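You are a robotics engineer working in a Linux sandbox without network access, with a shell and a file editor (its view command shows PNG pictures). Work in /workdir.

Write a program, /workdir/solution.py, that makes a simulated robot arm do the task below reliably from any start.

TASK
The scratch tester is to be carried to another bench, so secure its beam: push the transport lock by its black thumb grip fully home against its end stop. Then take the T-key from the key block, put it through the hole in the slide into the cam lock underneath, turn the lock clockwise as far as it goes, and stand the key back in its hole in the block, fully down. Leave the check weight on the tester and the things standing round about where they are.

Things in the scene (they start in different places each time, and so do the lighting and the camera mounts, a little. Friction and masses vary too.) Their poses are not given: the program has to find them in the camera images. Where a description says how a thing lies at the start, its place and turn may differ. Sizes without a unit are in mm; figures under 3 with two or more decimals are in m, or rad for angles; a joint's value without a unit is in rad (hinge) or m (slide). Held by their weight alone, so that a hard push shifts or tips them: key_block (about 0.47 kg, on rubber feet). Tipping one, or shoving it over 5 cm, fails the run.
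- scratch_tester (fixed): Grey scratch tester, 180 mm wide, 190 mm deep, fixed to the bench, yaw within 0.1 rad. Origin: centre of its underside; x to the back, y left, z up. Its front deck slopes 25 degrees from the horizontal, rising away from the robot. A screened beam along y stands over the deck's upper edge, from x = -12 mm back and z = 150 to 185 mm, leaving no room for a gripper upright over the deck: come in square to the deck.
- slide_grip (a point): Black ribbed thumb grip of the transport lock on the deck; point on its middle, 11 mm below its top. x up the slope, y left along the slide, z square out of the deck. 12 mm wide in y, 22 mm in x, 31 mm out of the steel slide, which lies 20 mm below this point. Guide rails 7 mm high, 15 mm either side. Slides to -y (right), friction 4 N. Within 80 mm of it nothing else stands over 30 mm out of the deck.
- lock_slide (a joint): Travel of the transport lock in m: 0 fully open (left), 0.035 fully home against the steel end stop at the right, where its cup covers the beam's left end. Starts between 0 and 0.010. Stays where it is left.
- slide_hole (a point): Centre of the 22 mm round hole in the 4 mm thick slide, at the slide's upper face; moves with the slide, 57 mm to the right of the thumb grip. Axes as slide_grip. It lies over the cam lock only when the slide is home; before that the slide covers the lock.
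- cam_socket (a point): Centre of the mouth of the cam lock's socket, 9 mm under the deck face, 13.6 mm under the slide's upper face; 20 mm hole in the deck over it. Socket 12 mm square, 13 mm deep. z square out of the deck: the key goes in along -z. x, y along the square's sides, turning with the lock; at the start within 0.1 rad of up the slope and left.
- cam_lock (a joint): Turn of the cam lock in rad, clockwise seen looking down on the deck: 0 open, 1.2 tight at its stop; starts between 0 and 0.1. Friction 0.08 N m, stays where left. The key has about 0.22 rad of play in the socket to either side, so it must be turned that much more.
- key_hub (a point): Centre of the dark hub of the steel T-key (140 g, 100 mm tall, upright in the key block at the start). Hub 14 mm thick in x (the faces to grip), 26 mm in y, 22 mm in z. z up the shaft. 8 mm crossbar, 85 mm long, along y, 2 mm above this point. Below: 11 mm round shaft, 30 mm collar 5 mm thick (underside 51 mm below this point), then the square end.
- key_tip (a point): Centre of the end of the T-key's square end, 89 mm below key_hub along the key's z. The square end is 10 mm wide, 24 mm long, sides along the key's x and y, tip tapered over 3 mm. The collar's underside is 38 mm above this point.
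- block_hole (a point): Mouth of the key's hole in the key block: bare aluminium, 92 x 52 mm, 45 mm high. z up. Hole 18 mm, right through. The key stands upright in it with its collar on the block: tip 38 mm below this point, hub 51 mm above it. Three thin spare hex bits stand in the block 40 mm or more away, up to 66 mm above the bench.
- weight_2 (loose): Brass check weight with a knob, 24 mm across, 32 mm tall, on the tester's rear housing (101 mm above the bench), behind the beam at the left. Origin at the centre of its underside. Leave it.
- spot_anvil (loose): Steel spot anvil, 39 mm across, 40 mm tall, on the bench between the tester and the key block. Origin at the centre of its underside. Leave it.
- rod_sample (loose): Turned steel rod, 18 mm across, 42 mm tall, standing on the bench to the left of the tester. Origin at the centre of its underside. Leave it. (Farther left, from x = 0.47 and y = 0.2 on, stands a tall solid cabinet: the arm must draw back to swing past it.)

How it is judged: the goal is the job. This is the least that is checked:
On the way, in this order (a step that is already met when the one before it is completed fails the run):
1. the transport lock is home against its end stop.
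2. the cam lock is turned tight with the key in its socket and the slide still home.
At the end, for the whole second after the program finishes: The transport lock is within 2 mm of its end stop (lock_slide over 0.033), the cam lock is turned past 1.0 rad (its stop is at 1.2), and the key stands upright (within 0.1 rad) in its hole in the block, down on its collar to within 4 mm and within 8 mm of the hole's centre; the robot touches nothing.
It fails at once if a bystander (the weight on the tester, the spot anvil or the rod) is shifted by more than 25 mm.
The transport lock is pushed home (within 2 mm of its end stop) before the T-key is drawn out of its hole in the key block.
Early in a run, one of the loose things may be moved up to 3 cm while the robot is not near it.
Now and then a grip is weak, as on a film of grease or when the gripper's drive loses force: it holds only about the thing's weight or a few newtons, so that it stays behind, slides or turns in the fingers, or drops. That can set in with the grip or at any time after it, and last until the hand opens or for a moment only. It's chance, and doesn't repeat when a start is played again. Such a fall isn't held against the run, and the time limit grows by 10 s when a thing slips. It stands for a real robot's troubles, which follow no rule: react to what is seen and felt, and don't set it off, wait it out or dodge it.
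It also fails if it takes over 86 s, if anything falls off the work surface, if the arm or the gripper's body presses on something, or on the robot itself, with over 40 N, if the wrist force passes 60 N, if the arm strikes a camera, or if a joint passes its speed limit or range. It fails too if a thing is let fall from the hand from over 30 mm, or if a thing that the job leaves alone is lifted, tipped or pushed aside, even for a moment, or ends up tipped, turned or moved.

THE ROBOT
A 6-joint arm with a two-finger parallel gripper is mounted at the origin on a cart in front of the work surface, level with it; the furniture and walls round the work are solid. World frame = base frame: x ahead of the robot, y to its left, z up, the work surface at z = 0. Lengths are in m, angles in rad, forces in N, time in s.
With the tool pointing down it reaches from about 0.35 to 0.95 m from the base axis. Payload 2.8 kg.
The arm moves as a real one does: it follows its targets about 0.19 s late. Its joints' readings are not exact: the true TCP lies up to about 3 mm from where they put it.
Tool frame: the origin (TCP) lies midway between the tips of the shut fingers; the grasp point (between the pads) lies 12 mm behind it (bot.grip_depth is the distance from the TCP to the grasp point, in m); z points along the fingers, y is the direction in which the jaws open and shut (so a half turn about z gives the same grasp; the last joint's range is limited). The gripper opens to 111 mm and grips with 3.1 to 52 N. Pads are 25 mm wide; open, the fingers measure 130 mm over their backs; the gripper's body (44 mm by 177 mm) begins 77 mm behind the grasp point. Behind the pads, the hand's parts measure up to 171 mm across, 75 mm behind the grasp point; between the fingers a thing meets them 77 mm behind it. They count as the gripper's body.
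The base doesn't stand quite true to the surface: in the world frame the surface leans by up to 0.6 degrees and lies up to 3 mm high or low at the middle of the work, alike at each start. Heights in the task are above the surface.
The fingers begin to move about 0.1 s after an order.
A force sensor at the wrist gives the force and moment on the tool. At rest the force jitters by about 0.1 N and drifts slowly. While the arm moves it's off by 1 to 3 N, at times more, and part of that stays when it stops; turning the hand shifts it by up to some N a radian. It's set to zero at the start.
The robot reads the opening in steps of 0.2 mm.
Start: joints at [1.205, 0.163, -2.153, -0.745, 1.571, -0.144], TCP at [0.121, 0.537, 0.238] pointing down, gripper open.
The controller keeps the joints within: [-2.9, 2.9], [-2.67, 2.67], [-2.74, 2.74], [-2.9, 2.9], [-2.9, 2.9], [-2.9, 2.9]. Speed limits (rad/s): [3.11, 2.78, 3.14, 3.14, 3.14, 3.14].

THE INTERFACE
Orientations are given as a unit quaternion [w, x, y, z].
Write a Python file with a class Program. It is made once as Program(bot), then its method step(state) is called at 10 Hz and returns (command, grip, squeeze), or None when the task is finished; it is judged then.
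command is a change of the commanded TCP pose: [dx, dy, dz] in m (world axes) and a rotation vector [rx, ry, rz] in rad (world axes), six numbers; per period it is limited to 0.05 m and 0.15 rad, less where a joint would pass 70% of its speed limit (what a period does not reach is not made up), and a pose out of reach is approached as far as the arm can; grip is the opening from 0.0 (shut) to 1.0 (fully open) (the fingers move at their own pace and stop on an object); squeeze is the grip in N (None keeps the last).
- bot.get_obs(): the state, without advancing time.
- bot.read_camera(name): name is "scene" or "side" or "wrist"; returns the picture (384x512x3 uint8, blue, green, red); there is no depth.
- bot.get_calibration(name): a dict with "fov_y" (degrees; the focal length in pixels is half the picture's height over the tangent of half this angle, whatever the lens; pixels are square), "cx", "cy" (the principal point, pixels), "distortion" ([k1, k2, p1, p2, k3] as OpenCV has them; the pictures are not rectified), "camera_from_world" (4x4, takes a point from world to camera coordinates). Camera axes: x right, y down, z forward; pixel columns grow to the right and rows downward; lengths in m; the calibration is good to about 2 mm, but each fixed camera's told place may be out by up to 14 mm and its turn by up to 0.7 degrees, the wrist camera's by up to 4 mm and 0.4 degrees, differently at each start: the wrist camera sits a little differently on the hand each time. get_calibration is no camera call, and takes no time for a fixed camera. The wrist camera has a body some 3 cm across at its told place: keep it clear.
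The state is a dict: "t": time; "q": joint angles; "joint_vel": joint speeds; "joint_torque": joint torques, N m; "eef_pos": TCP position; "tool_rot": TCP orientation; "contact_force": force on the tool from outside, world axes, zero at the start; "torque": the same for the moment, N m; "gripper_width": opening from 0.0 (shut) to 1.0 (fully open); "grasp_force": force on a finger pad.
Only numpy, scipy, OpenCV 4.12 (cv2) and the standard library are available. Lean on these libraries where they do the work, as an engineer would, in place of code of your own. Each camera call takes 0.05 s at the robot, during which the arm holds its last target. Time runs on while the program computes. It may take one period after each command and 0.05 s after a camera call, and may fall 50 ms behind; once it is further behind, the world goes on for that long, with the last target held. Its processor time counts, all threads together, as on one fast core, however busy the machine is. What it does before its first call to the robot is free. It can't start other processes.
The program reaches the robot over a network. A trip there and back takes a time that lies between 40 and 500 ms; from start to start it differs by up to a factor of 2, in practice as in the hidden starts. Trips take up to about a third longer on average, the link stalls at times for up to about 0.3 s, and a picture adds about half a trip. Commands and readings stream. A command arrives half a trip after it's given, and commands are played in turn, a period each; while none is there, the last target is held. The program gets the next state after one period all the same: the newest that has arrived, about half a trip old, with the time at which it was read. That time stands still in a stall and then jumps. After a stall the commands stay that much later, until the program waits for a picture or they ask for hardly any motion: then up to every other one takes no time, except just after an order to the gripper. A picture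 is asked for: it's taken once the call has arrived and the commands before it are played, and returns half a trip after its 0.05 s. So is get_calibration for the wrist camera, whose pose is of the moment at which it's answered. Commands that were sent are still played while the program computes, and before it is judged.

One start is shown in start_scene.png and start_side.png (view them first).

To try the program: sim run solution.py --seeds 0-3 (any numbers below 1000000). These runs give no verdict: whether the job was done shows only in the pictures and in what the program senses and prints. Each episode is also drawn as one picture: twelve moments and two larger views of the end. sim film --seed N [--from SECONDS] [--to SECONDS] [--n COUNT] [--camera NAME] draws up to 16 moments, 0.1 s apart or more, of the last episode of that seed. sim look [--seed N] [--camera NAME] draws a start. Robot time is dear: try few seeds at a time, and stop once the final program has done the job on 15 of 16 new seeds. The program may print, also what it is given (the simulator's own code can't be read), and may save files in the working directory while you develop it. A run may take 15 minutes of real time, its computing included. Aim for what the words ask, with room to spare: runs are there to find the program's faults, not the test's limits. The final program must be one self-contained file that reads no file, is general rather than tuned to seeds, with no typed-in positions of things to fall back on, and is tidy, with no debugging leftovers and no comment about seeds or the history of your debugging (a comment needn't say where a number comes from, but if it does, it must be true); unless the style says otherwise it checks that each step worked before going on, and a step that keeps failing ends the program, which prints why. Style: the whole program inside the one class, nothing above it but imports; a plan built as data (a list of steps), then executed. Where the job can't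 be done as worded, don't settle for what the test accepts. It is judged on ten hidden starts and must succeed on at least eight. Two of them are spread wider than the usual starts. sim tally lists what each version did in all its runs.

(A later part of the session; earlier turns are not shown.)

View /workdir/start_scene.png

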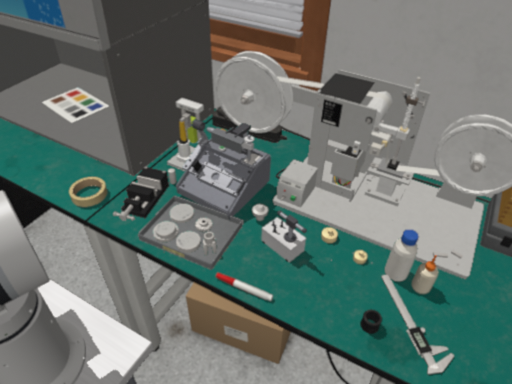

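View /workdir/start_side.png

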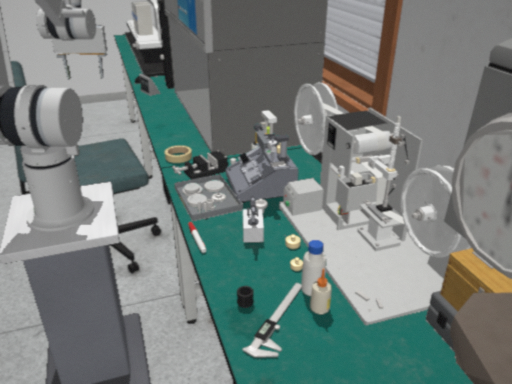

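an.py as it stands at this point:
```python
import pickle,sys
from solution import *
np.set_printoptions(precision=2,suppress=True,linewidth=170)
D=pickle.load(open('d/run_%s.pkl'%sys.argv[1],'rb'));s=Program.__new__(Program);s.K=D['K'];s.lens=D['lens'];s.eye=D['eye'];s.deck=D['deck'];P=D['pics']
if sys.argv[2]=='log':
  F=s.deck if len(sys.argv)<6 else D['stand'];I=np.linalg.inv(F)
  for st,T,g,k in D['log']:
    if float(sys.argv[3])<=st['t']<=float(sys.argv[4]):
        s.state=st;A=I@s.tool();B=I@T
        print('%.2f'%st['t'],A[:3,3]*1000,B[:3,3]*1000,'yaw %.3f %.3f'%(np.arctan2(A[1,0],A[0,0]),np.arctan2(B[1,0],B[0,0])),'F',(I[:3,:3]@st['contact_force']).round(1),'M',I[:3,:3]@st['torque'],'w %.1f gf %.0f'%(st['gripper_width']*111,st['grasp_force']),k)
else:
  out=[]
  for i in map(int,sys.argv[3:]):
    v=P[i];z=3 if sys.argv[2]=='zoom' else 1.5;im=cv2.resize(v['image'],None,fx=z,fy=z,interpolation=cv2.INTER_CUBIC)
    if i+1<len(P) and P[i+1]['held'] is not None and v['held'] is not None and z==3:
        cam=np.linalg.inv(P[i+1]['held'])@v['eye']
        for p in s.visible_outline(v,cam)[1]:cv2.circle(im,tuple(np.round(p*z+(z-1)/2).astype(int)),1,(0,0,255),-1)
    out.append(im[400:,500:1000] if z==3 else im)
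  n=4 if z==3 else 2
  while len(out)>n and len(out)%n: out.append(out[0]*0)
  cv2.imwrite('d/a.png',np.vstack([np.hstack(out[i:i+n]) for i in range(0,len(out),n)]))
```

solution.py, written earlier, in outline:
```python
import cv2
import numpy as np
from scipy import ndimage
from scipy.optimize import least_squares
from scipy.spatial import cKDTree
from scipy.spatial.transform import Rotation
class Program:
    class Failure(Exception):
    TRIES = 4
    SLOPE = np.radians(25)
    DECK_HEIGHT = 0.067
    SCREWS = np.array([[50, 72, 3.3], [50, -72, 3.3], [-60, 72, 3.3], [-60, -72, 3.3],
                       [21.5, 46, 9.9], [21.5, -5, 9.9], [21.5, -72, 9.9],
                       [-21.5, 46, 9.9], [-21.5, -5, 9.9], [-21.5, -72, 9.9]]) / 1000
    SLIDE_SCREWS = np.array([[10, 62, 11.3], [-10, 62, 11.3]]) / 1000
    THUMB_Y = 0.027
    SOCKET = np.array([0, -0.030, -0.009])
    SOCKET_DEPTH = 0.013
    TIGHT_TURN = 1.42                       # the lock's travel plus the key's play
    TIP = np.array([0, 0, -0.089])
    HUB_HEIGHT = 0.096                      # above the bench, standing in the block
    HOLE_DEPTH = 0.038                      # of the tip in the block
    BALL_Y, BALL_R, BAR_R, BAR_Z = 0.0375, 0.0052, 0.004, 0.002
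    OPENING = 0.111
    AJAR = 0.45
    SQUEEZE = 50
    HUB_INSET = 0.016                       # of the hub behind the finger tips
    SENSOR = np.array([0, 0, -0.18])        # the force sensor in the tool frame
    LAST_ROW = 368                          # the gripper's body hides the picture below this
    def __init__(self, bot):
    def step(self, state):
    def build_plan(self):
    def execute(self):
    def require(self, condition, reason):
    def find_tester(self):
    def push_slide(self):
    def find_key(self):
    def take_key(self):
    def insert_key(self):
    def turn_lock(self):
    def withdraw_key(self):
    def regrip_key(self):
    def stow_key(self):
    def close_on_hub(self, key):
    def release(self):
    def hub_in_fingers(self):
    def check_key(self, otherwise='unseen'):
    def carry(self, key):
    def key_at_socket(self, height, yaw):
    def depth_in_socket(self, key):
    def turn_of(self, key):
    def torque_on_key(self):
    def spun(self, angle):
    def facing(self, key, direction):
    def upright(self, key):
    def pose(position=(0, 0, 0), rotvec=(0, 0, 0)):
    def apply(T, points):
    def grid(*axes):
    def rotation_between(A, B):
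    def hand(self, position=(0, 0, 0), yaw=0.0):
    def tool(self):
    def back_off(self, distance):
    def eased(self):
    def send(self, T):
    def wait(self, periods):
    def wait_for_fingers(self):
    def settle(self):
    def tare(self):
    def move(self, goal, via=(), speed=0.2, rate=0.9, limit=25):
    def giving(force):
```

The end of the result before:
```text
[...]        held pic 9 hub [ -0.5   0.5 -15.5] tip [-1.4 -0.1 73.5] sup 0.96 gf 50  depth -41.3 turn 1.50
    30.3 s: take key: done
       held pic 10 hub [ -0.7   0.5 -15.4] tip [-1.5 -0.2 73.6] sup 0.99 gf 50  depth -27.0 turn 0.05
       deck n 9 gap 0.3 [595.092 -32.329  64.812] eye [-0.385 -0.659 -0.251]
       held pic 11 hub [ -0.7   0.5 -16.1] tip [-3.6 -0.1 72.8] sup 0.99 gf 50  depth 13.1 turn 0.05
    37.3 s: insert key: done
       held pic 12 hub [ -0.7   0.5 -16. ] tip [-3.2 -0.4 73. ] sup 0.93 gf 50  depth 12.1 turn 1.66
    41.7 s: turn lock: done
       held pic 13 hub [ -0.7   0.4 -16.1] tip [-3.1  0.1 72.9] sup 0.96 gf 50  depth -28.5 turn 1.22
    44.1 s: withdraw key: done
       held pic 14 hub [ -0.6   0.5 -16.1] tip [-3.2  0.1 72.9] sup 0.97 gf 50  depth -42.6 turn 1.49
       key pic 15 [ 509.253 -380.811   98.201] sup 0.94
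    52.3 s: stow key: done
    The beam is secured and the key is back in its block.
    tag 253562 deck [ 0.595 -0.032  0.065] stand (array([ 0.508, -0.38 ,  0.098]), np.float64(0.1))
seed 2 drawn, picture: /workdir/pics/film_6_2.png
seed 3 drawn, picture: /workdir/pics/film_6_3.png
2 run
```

```bash
cd /workdir; python3 an.py 253562 log 17.5 23.5 s | cut -c1-170; python3 an.py 253562 pics 3 4 5 15; cp d/a.png d/b.png; python3 an.py 253562 zoom 5 9 10 11; cp d/run_253562.pkl d/run_s3.pkl
```

View /workdir/d/a.png

View /workdir/d/b.png

```text
17.62 [-0.75 -1.29  4.86] [-0.62 -0.44 -6.36] yaw -1.508 -1.539 F [-0.4 -0.3 -0.5] M [ 0.01  0.01 -0.01] w 50.0 gf 0 unseen
17.73 [-0.53 -1.53  4.87] [ -0.23   0.38 -12.92] yaw -1.508 -1.561 F [ 0.3 -0.1  0.2] M [ 0.01  0.01 -0.01] w 50.0 gf 0 unseen
17.82 [-0.15 -1.99  2.92] [ -0.06   0.75 -15.91] yaw -1.517 -1.571 F [-0.8  1.1 -0.6] M [-0.02  0.03  0.01] w 50.0 gf 0 unseen
17.93 [ 0.2 -2.4 -2. ] [ -0.06   0.75 -15.91] yaw -1.535 -1.571 F [ 0.3  0.2 -0.3] M [-0.  0. -0.] w 50.0 gf 0 unseen
18.02 [ 0.22 -2.44 -8.43] [ -0.06   0.75 -15.91] yaw -1.553 -1.571 F [-0.2 -1.   0.2] M [-0.01  0.   -0.01] w 50.0 gf 0 unseen
18.12 [  0.23  -2.39 -12.63] [ -0.06   0.75 -15.91] yaw -1.565 -1.571 F [-0.5 -0.6 -0.4] M [-0.02  0.01  0.01] w 50.0 gf 0 unseen
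18.23 [ -0.29  -1.84 -14.41] [ -0.06   0.75 -15.91] yaw -1.571 -1.571 F [ 0.5 -0.5 -0. ] M [ 0.   -0.    0.01] w 50.0 gf 0 unseen
18.32 [ -0.71  -1.31 -14.81] [ -0.06   0.75 -15.91] yaw -1.573 -1.571 F [ 0.4 -0.3  0.3] M [ 0.   -0.    0.01] w 50.0 gf 0 unseen
18.43 [ -0.99  -1.01 -15.07] [ -0.06   0.75 -15.91] yaw -1.574 -1.571 F [-0.1 -0.6 -0.1] M [-0.01 -0.   -0.  ] w 50.0 gf 0 unseen
18.52 [ -1.04  -0.68 -15.25] [ -0.06   0.75 -15.91] yaw -1.574 -1.571 F [ 0.6 -0.4  0.1] M [-0.01  0.    0.  ] w 48.0 gf 0 unseen
18.62 [ -0.52   0.12 -15.37] [ -0.06   0.75 -15.91] yaw -1.572 -1.571 F [ 0.2 -0.2 -0.1] M [-0.02  0.02 -0.02] w 37.6 gf 0 unseen
18.73 [ -0.13   0.72 -15.43] [ -0.06   0.75 -15.91] yaw -1.571 -1.571 F [ 0.3  0.  -0.5] M [-0. -0. -0.] w 25.4 gf 0 unseen
18.82 [  0.09   1.01 -15.45] [ -0.06   0.75 -15.91] yaw -1.571 -1.571 F [ 1.2  0.2 -0.8] M [ 0.04 -0.07 -0.01] w 13.7 gf 50 unseen
18.93 [  0.1    1.07 -15.47] [ -0.06   0.75 -13.76] yaw -1.571 -1.571 F [-0.2 -0.3 -0.4] M [-0.03  0.05  0.01] w 13.7 gf 50 unseen
19.02 [  0.15   1.09 -15.48] [-0.06  0.75 -8.1 ] yaw -1.571 -1.571 F [ 0.1 -0.5 -0.4] M [-0.01  0.06  0.  ] w 13.7 gf 50 unseen
19.12 [  0.09   1.1  -15.51] [-0.06  0.75 -0.09] yaw -1.571 -1.571 F [-0.3 -0.2 -0.4] M [-0.04  0.06 -0.01] w 13.7 gf 50 unseen
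19.23 [  0.2    1.07 -15.17] [-0.06  0.75  9.09] yaw -1.571 -1.571 F [-0.7 -0.5 -2.9] M [0.02 0.04 0.01] w 13.7 gf 50 unseen
19.32 [ -0.38   1.76 -12.24] [-0.06  0.75 18.27] yaw -1.571 -1.571 F [-0.1 -0.5 -2.6] M [ 0.02  0.02 -0.  ] w 13.7 gf 50 unseen
19.43 [-0.83  2.25 -4.6 ] [-0.06  0.75 26.28] yaw -1.571 -1.571 F [-1.  -0.9 -1.7] M [ 0.01  0.01 -0.  ] w 13.7 gf 50 unseen
19.52 [-1.22  2.8   5.  ] [-0.06  0.75 31.94] yaw -1.571 -1.571 F [ 1.6 -1.1 -2.3] M [-0.01  0.    0.01] w 13.7 gf 50 unseen
19.62 [-1.65  3.23 14.16] [-0.06  0.75 34.09] yaw -1.571 -1.571 F [-0.2  0.2 -1.9] M [ 0.02  0.05 -0.02] w 13.7 gf 50 unseen
19.73 [-0.7   2.17 23.38] [-0.06  0.75 34.09] yaw -1.571 -1.571 F [ 0.2 -0.4 -1. ] M [-0.01  0.    0.01] w 13.7 gf 50 unseen
19.82 [-0.11  1.49 30.1 ] [-0.06  0.75 34.09] yaw -1.571 -1.571 F [ 0.7 -1.5 -1.7] M [-0. -0.  0.] w 13.7 gf 50 unseen
19.93 [ 0.08  1.28 33.45] [-0.06  0.75 34.09] yaw -1.571 -1.571 F [-0.5 -0.3 -1.2] M [ 0.01 -0.   -0.01] w 13.7 gf 50 unseen
20.02 [-0.05  1.36 34.02] [-0.06  0.75 34.09] yaw -1.571 -1.571 F [-0.2  0.2 -1.5] M [ 0.    0.02 -0.01] w 13.7 gf 50 unseen
20.12 [-0.1   1.51 33.84] [ 0.15  0.72 34.26] yaw -1.571 -1.569 F [-0.1  0.  -2.1] M [0.   0.01 0.01] w 13.7 gf 50 slipping
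20.53 [ 0.02  1.27 34.07] [ 0.35  0.69 34.43] yaw -1.571 -1.567 F [-0.4  0.1 -2.1] M [0.   0.03 0.01] w 13.7 gf 50 slipping
20.63 [ 0.14  1.24 34.56] [ 0.35  0.69 34.43] yaw -1.571 -1.567 F [ 0.1  0.1 -2.1] M [ 0.01 -0.02 -0.01] w 13.7 gf 50 slipping
20.73 [ 0.02  1.16 34.83] [ 0.35  0.69 34.43] yaw -1.570 -1.567 F [-1.  -0.3 -1.9] M [ 0.   -0.   -0.02] w 13.7 gf 50 slipping
20.83 [ 0.23  1.56 34.8 ] [ 0.35  0.69 34.43] yaw -1.568 -1.567 F [-0.2 -0.4 -2. ] M [0.02 0.   0.01] w 13.7 gf 50 slipping
20.93 [ 0.68  1.28 35.34] [ 0.35  0.69 34.43] yaw -1.567 -1.567 F [ 0.4 -0.3 -1.4] M [0.   0.01 0.01] w 13.7 gf 50 slipping
21.03 [ 1.02  0.76 35.96] [ 0.35  0.67 32.89] yaw -1.567 -1.567 F [-0.   0.1 -1.9] M [0.01 0.01 0.01] w 13.7 gf 50 slipping
21.27 [ 1.36  0.29 36.51] [ 0.35  0.66 30.03] yaw -1.568 -1.567 F [-0.2 -0.2 -2.1] M [0.01 0.01 0.01] w 13.9 gf 35 slipping
21.38 [ 1.56  0.08 36.78] [ 0.34  0.65 28.48] yaw -1.568 -1.567 F [-0.5 -0.4 -1.9] M [ 0.02  0.01 -0.02] w 13.9 gf 35 slipping
21.48 [ 2.04 -0.66 37.64] [ 0.34  0.65 28.48] yaw -1.568 -1.567 F [ 0.1  0.5 -1.3] M [ 0.03  0.01 -0.01] w 13.9 gf 35 slipping
21.57 [ 2.17 -0.96 36.61] [ 0.34  0.65 28.48] yaw -1.568 -1.567 F [-0.5  0.1 -1.2] M [-0.01 -0.    0.01] w 13.9 gf 35 slipping
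21.68 [ 1.23  0.12 32.52] [ 0.34  0.65 28.48] yaw -1.568 -1.567 F [-0.7 -0.2 -1.4] M [0.   0.01 0.  ] w 13.9 gf 35 slipping
21.77 [ 0.7   0.75 29.92] [ 0.34  0.65 28.48] yaw -1.568 -1.567 F [ 0.1  0.2 -1.8] M [ 0.01  0.01 -0.01] w 13.9 gf 35 slipping
21.88 [ 0.63  0.84 29.42] [ 0.34  0.65 26.28] yaw -1.568 -1.567 F [ 0.1 -0.1 -1.6] M [ 0.02 -0.01 -0.01] w 13.9 gf 35 slipping
21.98 [ 0.6   0.81 29.44] [ 0.34  0.65 24.08] yaw -1.568 -1.567 F [ 0.  -0.2 -1.4] M [0.01 0.01 0.  ] w 13.9 gf 35 slipping
22.07 [ 0.72  0.71 29.48] [ 0.34  0.65 21.88] yaw -1.568 -1.567 F [-0.  -0.1 -1.5] M [-0.01  0.   -0.  ] w 13.9 gf 35 slipping
22.17 [ 0.76  0.68 28.36] [ 0.34  0.65 19.68] yaw -1.568 -1.567 F [-0.1 -0.7 -2.1] M [-0.    0.01  0.  ] w 13.9 gf 35 slipping
22.27 [ 0.55  0.89 25.59] [ 0.34  0.65 17.48] yaw -1.568 -1.567 F [-0.5 -0.2 -1.4] M [0.02 0.01 0.01] w 13.9 gf 35 slipping
22.38 [ 0.46  1.05 22.98] [ 0.34  0.65 15.28] yaw -1.568 -1.567 F [-0.3  0.5 -1.6] M [-0.01  0.01 -0.  ] w 13.9 gf 35 slipping
22.48 [ 0.47  1.03 20.82] [ 0.34  0.65 13.08] yaw -1.568 -1.567 F [-0.8 -0.  -1.2] M [-0.    0.01 -0.03] w 13.9 gf 35 slipping
22.57 [ 0.5   0.96 18.74] [ 0.34  0.65 10.88] yaw -1.568 -1.567 F [-0.5 -0.5 -1.5] M [-0.    0.01 -0.01] w 13.9 gf 35 slipping
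22.68 [ 0.5   0.97 16.63] [0.34 0.65 8.68] yaw -1.568 -1.567 F [-0.6 -1.  -1.5] M [0.02 0.   0.  ] w 13.9 gf 35 slipping
22.77 [ 0.54  0.99 14.45] [0.34 0.65 6.48] yaw -1.568 -1.567 F [ 0.4  0.2 -1.8] M [ 0.01  0.01 -0.01] w 13.9 gf 35 slipping
22.88 [ 0.54  0.99 12.23] [0.34 0.65 4.28] yaw -1.568 -1.567 F [-0.  -0.2 -2.1] M [-0.    0.    0.01] w 13.9 gf 35 slipping
22.98 [ 0.51  0.99 10.04] [0.34 0.65 2.08] yaw -1.568 -1.567 F [ 0.2 -0.  -1.5] M [ 0.   -0.01 -0.01] w 13.9 gf 35 slipping
23.07 [0.53 1.   7.82] [ 0.34  0.65 -0.12] yaw -1.568 -1.567 F [ 0.   0.3 -2.1] M [0.01 0.   0.01] w 13.9 gf 35 slipping
23.18 [0.49 0.97 5.68] [ 0.34  0.65 -2.32] yaw -1.568 -1.567 F [-0.4 -0.6 -1.6] M [ 0.  0. -0.] w 13.9 gf 35 slipping
23.27 [0.54 0.97 3.49] [ 0.34  0.65 -4.52] yaw -1.568 -1.567 F [ 0.4 -0.2 -1.6] M [ 0.02 -0.   -0.  ] w 13.9 gf 35 slipping
23.38 [0.5  0.96 1.26] [ 0.34  0.65 -6.72] yaw -1.568 -1.567 F [ 0.7 -0.8 -1.5] M [ 0.   -0.   -0.02] w 13.9 gf 35 slipping
23.48 [ 0.54  0.95 -0.89] [ 0.34  0.65 -8.92] yaw -1.568 -1.567 F [ 0.2 -0.2 -1.9] M [-0.    0.01 -0.01] w 13.9 gf 35 slipping
```

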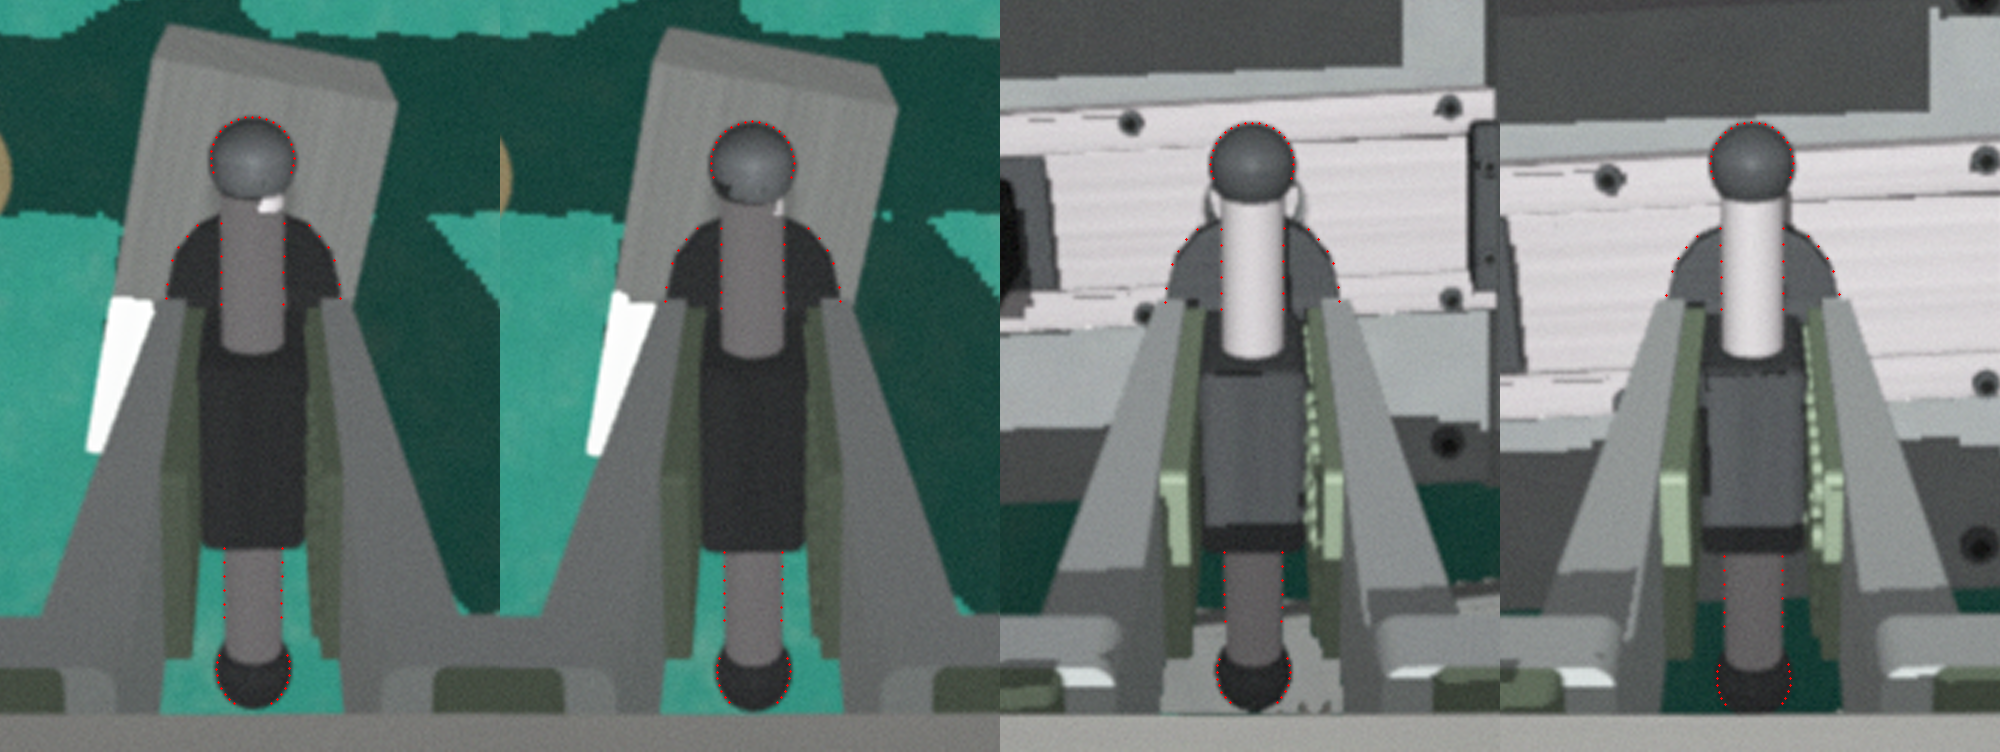

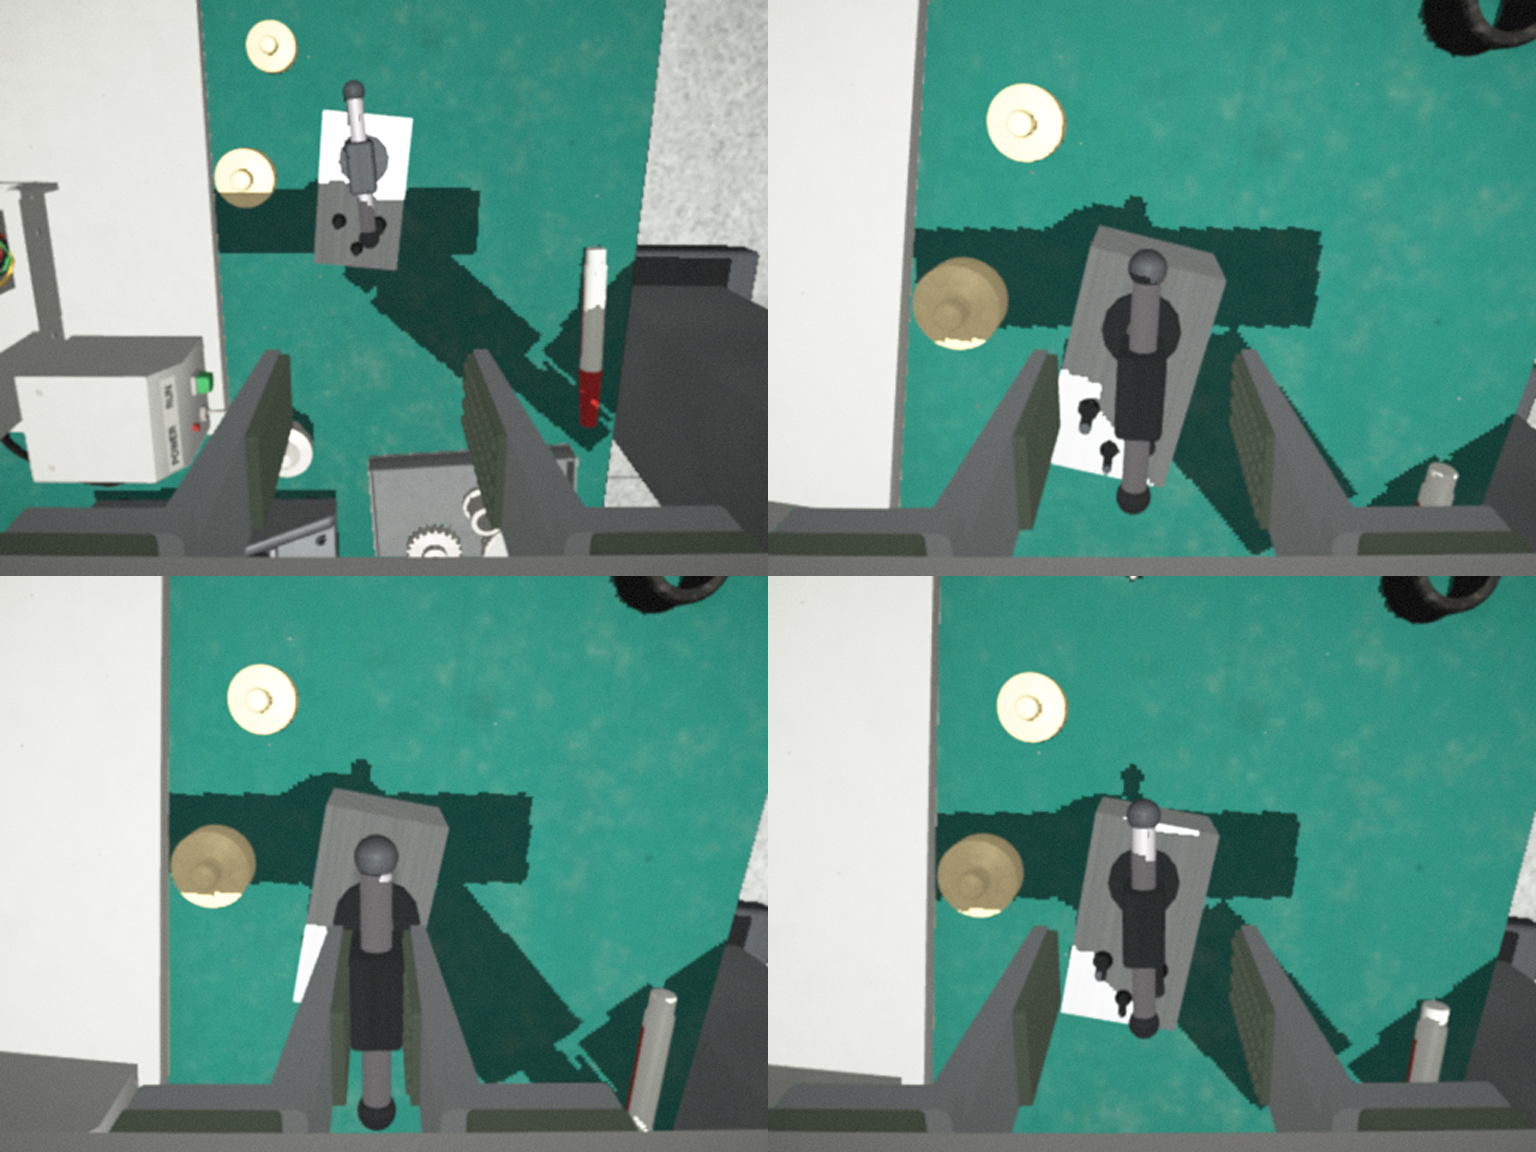

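```bash
cd /workdir; python3 an.py s3 log 33.6 41.8 | cut -c1-150; cat > t7.py <<'E'
import pickle,sys
from solution import *
np.set_printoptions(precision=2,suppress=True,linewidth=170)
D=pickle.load(open('d/run_%s.pkl'%sys.argv[1],'rb'));s=Program.__new__(Program);s.K=D['K'];s.lens=D['lens'];s.eye=D['eye'];s.deck=D['deck'];P=D['pics']
for i in range(len(P)-1):
    v=P[i];image=v['image'];b, g, r = cv2.split(np.sqrt(cv2.GaussianBlur(image.astype(np.float32), (0, 0), 0.7)));v['colour']=cv2.merge([(b + g + r) / 3, g - r, (b - r) / 2]);v['spots']=s.dark_spots(image)
    if s.register(v,s.deck):
        cam=np.linalg.inv(s.deck)@v['tool']@s.eye
        print(i,len(v['points']),'resid',(s.project(cam,v['points'])-v['pixels']).mean(0),'F',s.deck[:3,:3].T@v['state']['contact_force'])
        if v['held'] is not None:
            k,sup=s.fit_key(v,v['tool']@P[i+1]['held'],np.array([.001,.002,.002,.05,.01,.01]));h=np.linalg.inv(v['tool'])@k
            print('   tip by joints',s.apply(np.linalg.inv(s.deck)@k,s.TIP)*1000,'by picture',s.apply(v['camera']@np.linalg.inv(s.eye)@h,s.TIP)*1000,'in tool',s.apply(h,s.TIP)*1000)
E
python3 t7.py s3
```

```text
33.67 [  1.18 -29.24  91.12] [  0.67 -29.64  85.23] yaw -0.047 -0.047 F [-0.8 -0.3 -2. ] M [-0.01  0.5   0.01] w 13.7 gf 50 held
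33.77 [  1.2  -29.22  90.84] [  0.74 -29.65  80.47] yaw -0.047 -0.047 F [-0.8 -0.5 -1.6] M [ 0.    0.48 -0.01] w 13.7 gf 50 held
33.87 [  1.55 -29.25  89.83] [  0.8  -29.67  75.72] yaw -0.046 -0.048 F [-1.1  0.3 -1.5] M [ 0.01  0.48 -0.  ] w 13.7 gf 50 held
33.97 [  1.74 -29.14  86.97] [  0.85 -29.68  72.06] yaw -0.046 -0.048 F [-0.4 -0.  -1.4] M [-0.01  0.47 -0.02] w 13.7 gf 50 held
34.07 [  1.47 -28.89  82.41] [  0.87 -29.68  70.59] yaw -0.045 -0.048 F [-0.  -0.7 -1.6] M [ 0.    0.48 -0.  ] w 13.7 gf 50 held
34.17 [  1.05 -28.57  77.44] [  0.87 -29.68  70.59] yaw -0.046 -0.048 F [-0.6 -0.6 -2.2] M [0.01 0.48 0.  ] w 13.7 gf 50 held
34.27 [  0.66 -28.75  73.46] [  0.87 -29.68  70.59] yaw -0.047 -0.048 F [-0.4 -0.5 -2.1] M [-0.01  0.49  0.  ] w 13.7 gf 50 held
34.37 [  0.6  -28.87  71.35] [  0.87 -29.68  70.59] yaw -0.047 -0.048 F [-0.8 -0.3 -1.9] M [0.   0.46 0.  ] w 13.7 gf 50 held
34.47 [  1.   -29.01  71.09] [  0.87 -29.68  69.49] yaw -0.047 -0.048 F [-0.7  0.1 -1.5] M [ 0.01  0.47 -0.01] w 13.7 gf 50 held
34.57 [  1.38 -29.14  71.23] [  0.87 -29.68  68.39] yaw -0.048 -0.048 F [-0.7 -0.2 -1.9] M [-0.01  0.48  0.  ] w 13.7 gf 50 held
34.66 [  1.65 -29.24  71.34] [  0.87 -29.68  67.29] yaw -0.048 -0.048 F [-0.6 -0.2 -1.9] M [ 0.01  0.49 -0.  ] w 13.7 gf 50 held
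34.77 [  1.9  -29.32  70.85] [  0.87 -29.68  66.19] yaw -0.048 -0.048 F [-1.1  0.  -1.6] M [-0.    0.47 -0.01] w 13.7 gf 50 held
34.87 [  1.59 -29.32  69.5 ] [  0.87 -29.68  65.09] yaw -0.048 -0.048 F [-0.7 -0.3 -1.6] M [-0.01  0.46 -0.01] w 13.7 gf 50 held
34.97 [  1.31 -29.22  68.11] [  0.87 -29.68  63.99] yaw -0.048 -0.048 F [-0.4  0.  -1.5] M [ 0.01  0.47 -0.02] w 13.7 gf 50 held
35.07 [  1.19 -29.25  66.92] [  0.87 -29.68  62.89] yaw -0.048 -0.048 F [-1.2 -0.1 -1.4] M [-0.01  0.49 -0.  ] w 13.7 gf 50 held
35.17 [  1.31 -29.28  65.93] [  0.87 -29.68  61.79] yaw -0.048 -0.048 F [-1.1 -0.7 -1.5] M [-0.01  0.46  0.01] w 13.7 gf 50 held
35.27 [  1.32 -29.27  64.86] [  0.87 -29.68  60.69] yaw -0.048 -0.048 F [-1.  -0.1 -1.7] M [ 0.    0.48 -0.01] w 13.7 gf 50 held
35.37 [  1.34 -29.28  63.79] [  0.87 -29.68  59.59] yaw -0.048 -0.048 F [ 0.2 -0.2 -1.4] M [ 0.01  0.48 -0.02] w 13.7 gf 50 held
35.47 [  1.31 -29.28  62.66] [  0.87 -29.68  58.49] yaw -0.048 -0.048 F [-0.6 -0.2 -1.3] M [ 0.    0.47 -0.  ] w 13.7 gf 50 held
35.57 [  1.18 -29.31  61.54] [  0.87 -29.68  57.39] yaw -0.048 -0.048 F [-1.8  0.2  0. ] M [ 0.    0.84 -0.02] w 13.7 gf 50 held
35.67 [  0.87 -29.27  60.28] [  0.87 -29.68  56.29] yaw -0.048 -0.048 F [-1.9 -0.6 -1.2] M [-0.01  1.06  0.01] w 13.7 gf 50 held
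35.77 [  0.82 -29.25  59.1 ] [  0.85 -29.69  55.19] yaw -0.048 -0.048 F [-3.2 -0.5 -0.8] M [0.01 1.25 0.02] w 13.7 gf 50 held
35.87 [  0.84 -29.21  58.01] [  0.8  -29.7   54.09] yaw -0.048 -0.048 F [-4.  -0.5 -1.1] M [0.01 1.41 0.03] w 13.7 gf 50 held
35.97 [  0.86 -29.26  56.94] [  0.71 -29.7   52.99] yaw -0.048 -0.048 F [-4.8 -0.3 -0.6] M [-0.02  1.56  0.01] w 13.7 gf 50 held
36.07 [  0.92 -29.22  55.89] [  0.62 -29.71  51.89] yaw -0.048 -0.048 F [-5.  -0.1 -0.6] M [0.02 1.68 0.02] w 13.7 gf 50 held
36.17 [  0.89 -29.32  54.81] [  0.5  -29.71  50.79] yaw -0.048 -0.048 F [-5.7  0.  -0.8] M [0.02 1.73 0.02] w 13.7 gf 50 held
36.27 [  0.9  -29.34  53.75] [  0.4  -29.71  49.69] yaw -0.048 -0.048 F [-5.4 -0.1 -0.7] M [0.01 1.79 0.01] w 13.7 gf 50 held
36.37 [  0.89 -29.35  52.67] [  0.28 -29.71  48.59] yaw -0.048 -0.048 F [-5.7  0.1 -0.6] M [0.01 1.8  0.04] w 13.7 gf 50 held
36.47 [  0.92 -29.35  51.64] [  0.15 -29.73  47.49] yaw -0.048 -0.048 F [-5.8 -0.7 -0.3] M [0.01 1.78 0.01] w 13.7 gf 50 held
36.57 [  1.04 -29.34  50.8 ] [  0.38 -29.63  48.61] yaw -0.048 -0.048 F [-8.3  0.5  9.6] M [0.12 2.43 0.01] w 13.7 gf 50 held
36.67 [  1.49 -29.42  50.65] [  0.81 -29.44  50.68] yaw -0.047 -0.048 F [-10.5   1.2  20.8] M [0.32 2.97 0.03] w 13.7 gf 50 held
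36.77 [  2.02 -29.44  50.53] [  1.04 -29.34  51.8 ] yaw -0.047 -0.048 F [-10.6   1.6  26. ] M [0.49 3.04 0.02] w 13.7 gf 50 held
36.87 [  2.09 -29.38  50.55] [  1.04 -29.34  51.8 ] yaw -0.047 -0.048 F [-10.4   1.   25.4] M [0.36 2.95 0.03] w 13.7 gf 50 held
36.97 [  2.07 -29.36  50.52] [  1.04 -29.34  51.8 ] yaw -0.047 -0.048 F [-10.2   0.8  25.3] M [0.31 2.96 0.02] w 13.7 gf 50 held
37.07 [  2.22 -29.35  50.71] [  1.04 -29.34  51.8 ] yaw -0.047 -0.048 F [-10.8   0.7   9.9] M [0.34 3.11 0.03] w 13.7 gf 50 held
37.17 [  2.22 -29.34  50.76] [  1.04 -29.34  51.8 ] yaw -0.047 -0.048 F [-9.9  0.6  7.4] M [0.21 2.95 0.02] w 13.7 gf 50 held in socket
37.41 [  2.26 -29.3   50.79] [  1.04 -29.34  51.8 ] yaw -0.047 -0.048 F [-9.6  0.6  6.8] M [0.19 2.89 0.01] w 13.7 gf 50 held in socket
37.51 [  2.23 -29.31  50.77] [  1.04 -29.34  51.8 ] yaw -0.047 -0.048 F [-9.6  0.5  6.7] M [0.2  2.89 0.03] w 13.7 gf 50 held in socket
37.61 [  2.26 -29.3   50.79] [  0.75 -29.5   52.07] yaw -0.047 -0.108 F [-9.6  0.5  6.7] M [0.19 2.86 0.01] w 13.7 gf 50 held in socket
37.71 [  2.24 -29.34  50.78] [  0.46 -29.66  52.34] yaw -0.047 -0.168 F [-9.7  0.6  6.7] M [0.18 2.88 0.04] w 13.7 gf 50 held in socket
37.81 [  2.25 -29.29  50.78] [  0.15 -29.8   52.63] yaw -0.060 -0.228 F [-9.7  1.   7.1] M [0.25 2.98 0.03] w 13.7 gf 50 held in socket
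37.91 [  2.22 -29.39  50.82] [ -0.17 -29.91  52.83] yaw -0.098 -0.288 F [-9.8  2.1  4.6] M [0.47 3.02 0.04] w 13.7 gf 50 held in socket
38.01 [  2.24 -29.41  50.85] [ -0.47 -30.04  52.95] yaw -0.150 -0.348 F [-9.3  1.6  2.5] M [0.53 2.94 0.04] w 13.7 gf 50 held in socket
38.11 [  2.18 -29.64  50.89] [ -0.84 -30.16  53.01] yaw -0.206 -0.408 F [-11.1   1.7   0.2] M [0.49 3.21 0.06] w 13.7 gf 50 held in socket
38.21 [  2.12 -29.77  50.91] [ -1.16 -30.29  53.  ] yaw -0.265 -0.468 F [-9.4  1.1 -1.7] M [0.42 3.1  0.05] w 13.7 gf 50 held in socket
38.31 [  2.09 -29.9   50.94] [ -1.55 -30.38  52.99] yaw -0.324 -0.528 F [-11.1   2.6  -1.6] M [0.5  3.22 0.09] w 13.7 gf 50 held in socket
38.41 [  1.73 -29.86  51.02] [ -1.84 -30.49  52.92] yaw -0.384 -0.588 F [-8.1  1.7 -4. ] M [0.27 2.31 0.08] w 13.7 gf 50 held in socket
38.51 [  1.61 -29.94  51.1 ] [ -2.07 -30.65  52.82] yaw -0.444 -0.648 F [-6.1 -0.  -5. ] M [0.25 2.06 0.07] w 13.7 gf 50 held in socket
38.61 [  1.43 -29.99  51.1 ] [ -2.28 -30.81  52.71] yaw -0.504 -0.708 F [-5.3 -0.3 -5.7] M [0.2  1.76 0.09] w 13.7 gf 50 held in socket
38.71 [  1.38 -30.05  51.18] [ -2.49 -30.95  52.56] yaw -0.563 -0.768 F [-4.7  0.4 -6.6] M [0.19 1.6  0.07] w 13.7 gf 50 held in socket
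38.81 [  1.3  -30.08  51.21] [ -2.71 -31.08  52.44] yaw -0.623 -0.828 F [-5.2  0.4 -5.9] M [0.18 1.54 0.08] w 13.7 gf 50 held in socket
38.91 [  1.22 -30.15  51.21] [ -2.97 -31.22  52.35] yaw -0.683 -0.888 F [-5.9  0.  -5. ] M [0.19 1.52 0.08] w 13.7 gf 50 held in socket
39.01 [  1.17 -30.19  51.23] [ -3.21 -31.36  52.22] yaw -0.743 -0.948 F [-5.  -0.3 -6. ] M [0.19 1.54 0.08] w 13.7 gf 50 held in socket
39.11 [  1.11 -30.27  51.19] [ -3.39 -31.47  52.19] yaw -0.802 -1.008 F [-3.7  0.7 -3.1] M [0.18 1.39 0.09] w 13.7 gf 50 held in socket
39.21 [  0.99 -30.32  51.12] [ -3.57 -31.57  52.18] yaw -0.862 -1.068 F [-3.7  0.6 -2.4] M [0.16 1.44 0.08] w 13.7 gf 50 held in socket
39.31 [  0.95 -30.35  51.14] [ -3.78 -31.67  52.17] yaw -0.922 -1.128 F [-4.6  0.3 -2.1] M [0.15 1.45 0.1 ] w 13.7 gf 50 held in socket
39.41 [  0.9  -30.39  51.12] [ -4.01 -31.76  52.17] yaw -0.982 -1.188 F [-4.6  0.5 -1.1] M [0.15 1.52 0.07] w 13.7 gf 50 held in socket
39.51 [  0.9  -30.4   51.13] [ -4.23 -31.84  52.18] yaw -1.041 -1.248 F [-4.4  0.1 -1.4] M [0.11 1.53 0.08] w 13.7 gf 50 held in socket
39.61 [  0.79 -30.42  51.14] [ -4.44 -31.92  52.17] yaw -1.101 -1.308 F [-4.  -0.  -1.6] M [-0.01  1.33  0.08] w 13.7 gf 50 held in socket
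39.71 [  0.49 -30.35  51.16] [ -4.63 -32.01  52.13] yaw -1.161 -1.368 F [-2.8 -1.2 -4.1] M [-0.18  0.78  0.07] w 13.7 gf 50 held in socket
39.81 [  0.4  -30.38  51.16] [ -4.83 -32.09  52.08] yaw -1.221 -1.428 F [-2.7 -1.1 -4.1] M [-0.26  0.68  0.09] w 13.7 gf 50 held in socket
39.91 [  0.3  -30.37  51.21] [ -4.91 -32.12  52.02] yaw -1.280 -1.448 F [-1.7 -1.1 -4.9] M [-0.39  0.57  0.08] w 13.7 gf 50 held in socket
40.01 [  0.21 -30.36  51.2 ] [ -4.96 -32.17  51.97] yaw -1.340 -1.468 F [-0.7 -1.8 -4.3] M [-0.49  0.49  0.09] w 13.7 gf 50 held in socket
40.11 [  0.12 -30.31  51.21] [ -5.01 -32.24  51.88] yaw -1.391 -1.488 F [-0.2 -2.4 -5.4] M [-0.55  0.41  0.07] w 13.7 gf 50 held in socket
40.21 [  0.12 -30.31  51.22] [ -5.06 -32.31  51.84] yaw -1.425 -1.508 F [-0.6 -2.7 -4. ] M [-0.6   0.39  0.08] w 13.7 gf 50 held in socket
40.31 [ -0.56 -30.13  51.36] [ -4.92 -32.46  51.63] yaw -1.451 -1.528 F [ 5.5 -4.3 -7.8] M [-1.08 -1.31  0.08] w 13.7 gf 50 held in socket
40.41 [ -0.4  -30.13  51.92] [ -4.85 -32.6   51.46] yaw -1.473 -1.548 F [ 3.7 -4.2 -7.3] M [-1.07 -0.78  0.08] w 13.7 gf 50 held in socket
40.51 [ -0.38 -30.12  51.99] [ -4.77 -32.75  51.34] yaw -1.494 -1.568 F [ 3.8 -4.6 -5.6] M [-1.09 -0.74  0.08] w 13.7 gf 50 held in socket
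40.61 [ -0.45 -30.12  51.95] [ -4.74 -32.89  51.27] yaw -1.514 -1.588 F [ 2.7 -4.7 -3.8] M [-1.11 -0.75  0.07] w 13.7 gf 50 held in socket
40.71 [ -0.49 -30.08  51.89] [ -4.69 -33.02  51.27] yaw -1.534 -1.608 F [ 3.2 -4.5 -1.7] M [-1.13 -0.79  0.08] w 13.7 gf 50 held in socket
40.81 [ -0.5  -30.1   51.87] [ -4.62 -33.14  51.32] yaw -1.554 -1.628 F [ 3.7 -4.1  0.3] M [-1.13 -0.8   0.07] w 13.7 gf 50 held in socket
40.91 [ -0.52 -30.07  51.84] [ -4.55 -33.26  51.41] yaw -1.573 -1.648 F [ 4. -4.  2.] M [-1.15 -0.83  0.13] w 13.7 gf 50 held in socket
41.01 [ -0.59 -30.07  51.8 ] [ -4.46 -33.4   51.49] yaw -1.593 -1.668 F [ 4.4 -4.5  1.2] M [-1.19 -0.94  0.14] w 13.7 gf 50 held in socket
41.10 [ -0.6  -30.05  51.83] [ -4.46 -33.4   51.49] yaw -1.611 -1.668 F [ 4.6 -5.  -1.5] M [-1.21 -1.05  0.15] w 13.7 gf 50 held in socket
41.21 [ -0.62 -30.05  51.83] [ -4.46 -33.4   51.49] yaw -1.632 -1.668 F [ 5.3 -4.8 -2.8] M [-1.26 -1.11  0.16] w 13.7 gf 50 held in socket
41.31 [ -0.64 -30.06  51.86] [ -4.46 -33.4   51.49] yaw -1.648 -1.668 F [ 5.5 -5.  -3.4] M [-1.25 -1.12  0.19] w 13.7 gf 50 held in socket
41.41 [ -0.65 -30.06  51.89] [ -4.46 -33.4   51.49] yaw -1.655 -1.668 F [ 5.1 -5.1 -3.7] M [-1.26 -1.13  0.18] w 13.7 gf 50 held in socket
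41.51 [ -0.62 -30.08  51.89] [ -4.43 -33.39  51.49] yaw -1.658 -1.655 F [ 5.  -5.  -3.4] M [-1.26 -1.14  0.18] w 13.7 gf 50 loose in socket
41.77 [ -0.6  -30.09  51.89] [ -4.34 -33.38  51.49] yaw -1.659 -1.621 F [ 5.  -4.9 -3.6] M [-1.25 -1.14  0.19] w 13.7 gf 50 loose in socket
0 10 resid [ 0.03 -0.01] F [-0.37 -0.28  0.13]
1 10 resid [ 0.12 -0.02] F [-0.05 -0.31 -0.14]
2 8 resid [-0.03 -0.  ] F [-0.35  0.1  -0.37]
10 9 resid [-0.08  0.02] F [-0.62 -0.54 -1.42]
   tip by joints [  0.84 -29.59  18.08] by picture [  0.93 -29.53  18.24] in tool [-1.48 -0.21 73.42]
11 8 resid [-0.19  0.07] F [-9.45  0.6   6.86]
   tip by joints [ -0.32 -29.74 -21.93] by picture [ -0.3  -29.63 -21.8 ] in tool [-3.76 -0.1  72.65]
13 7 resid [-0.48 -0.59] F [-0.86 -0.31 -1.7 ]
   tip by joints [ -3.61 -31.27  19.87] by picture [ -3.18 -31.57  20.16] in tool [-2.72  0.04 72.58]
```

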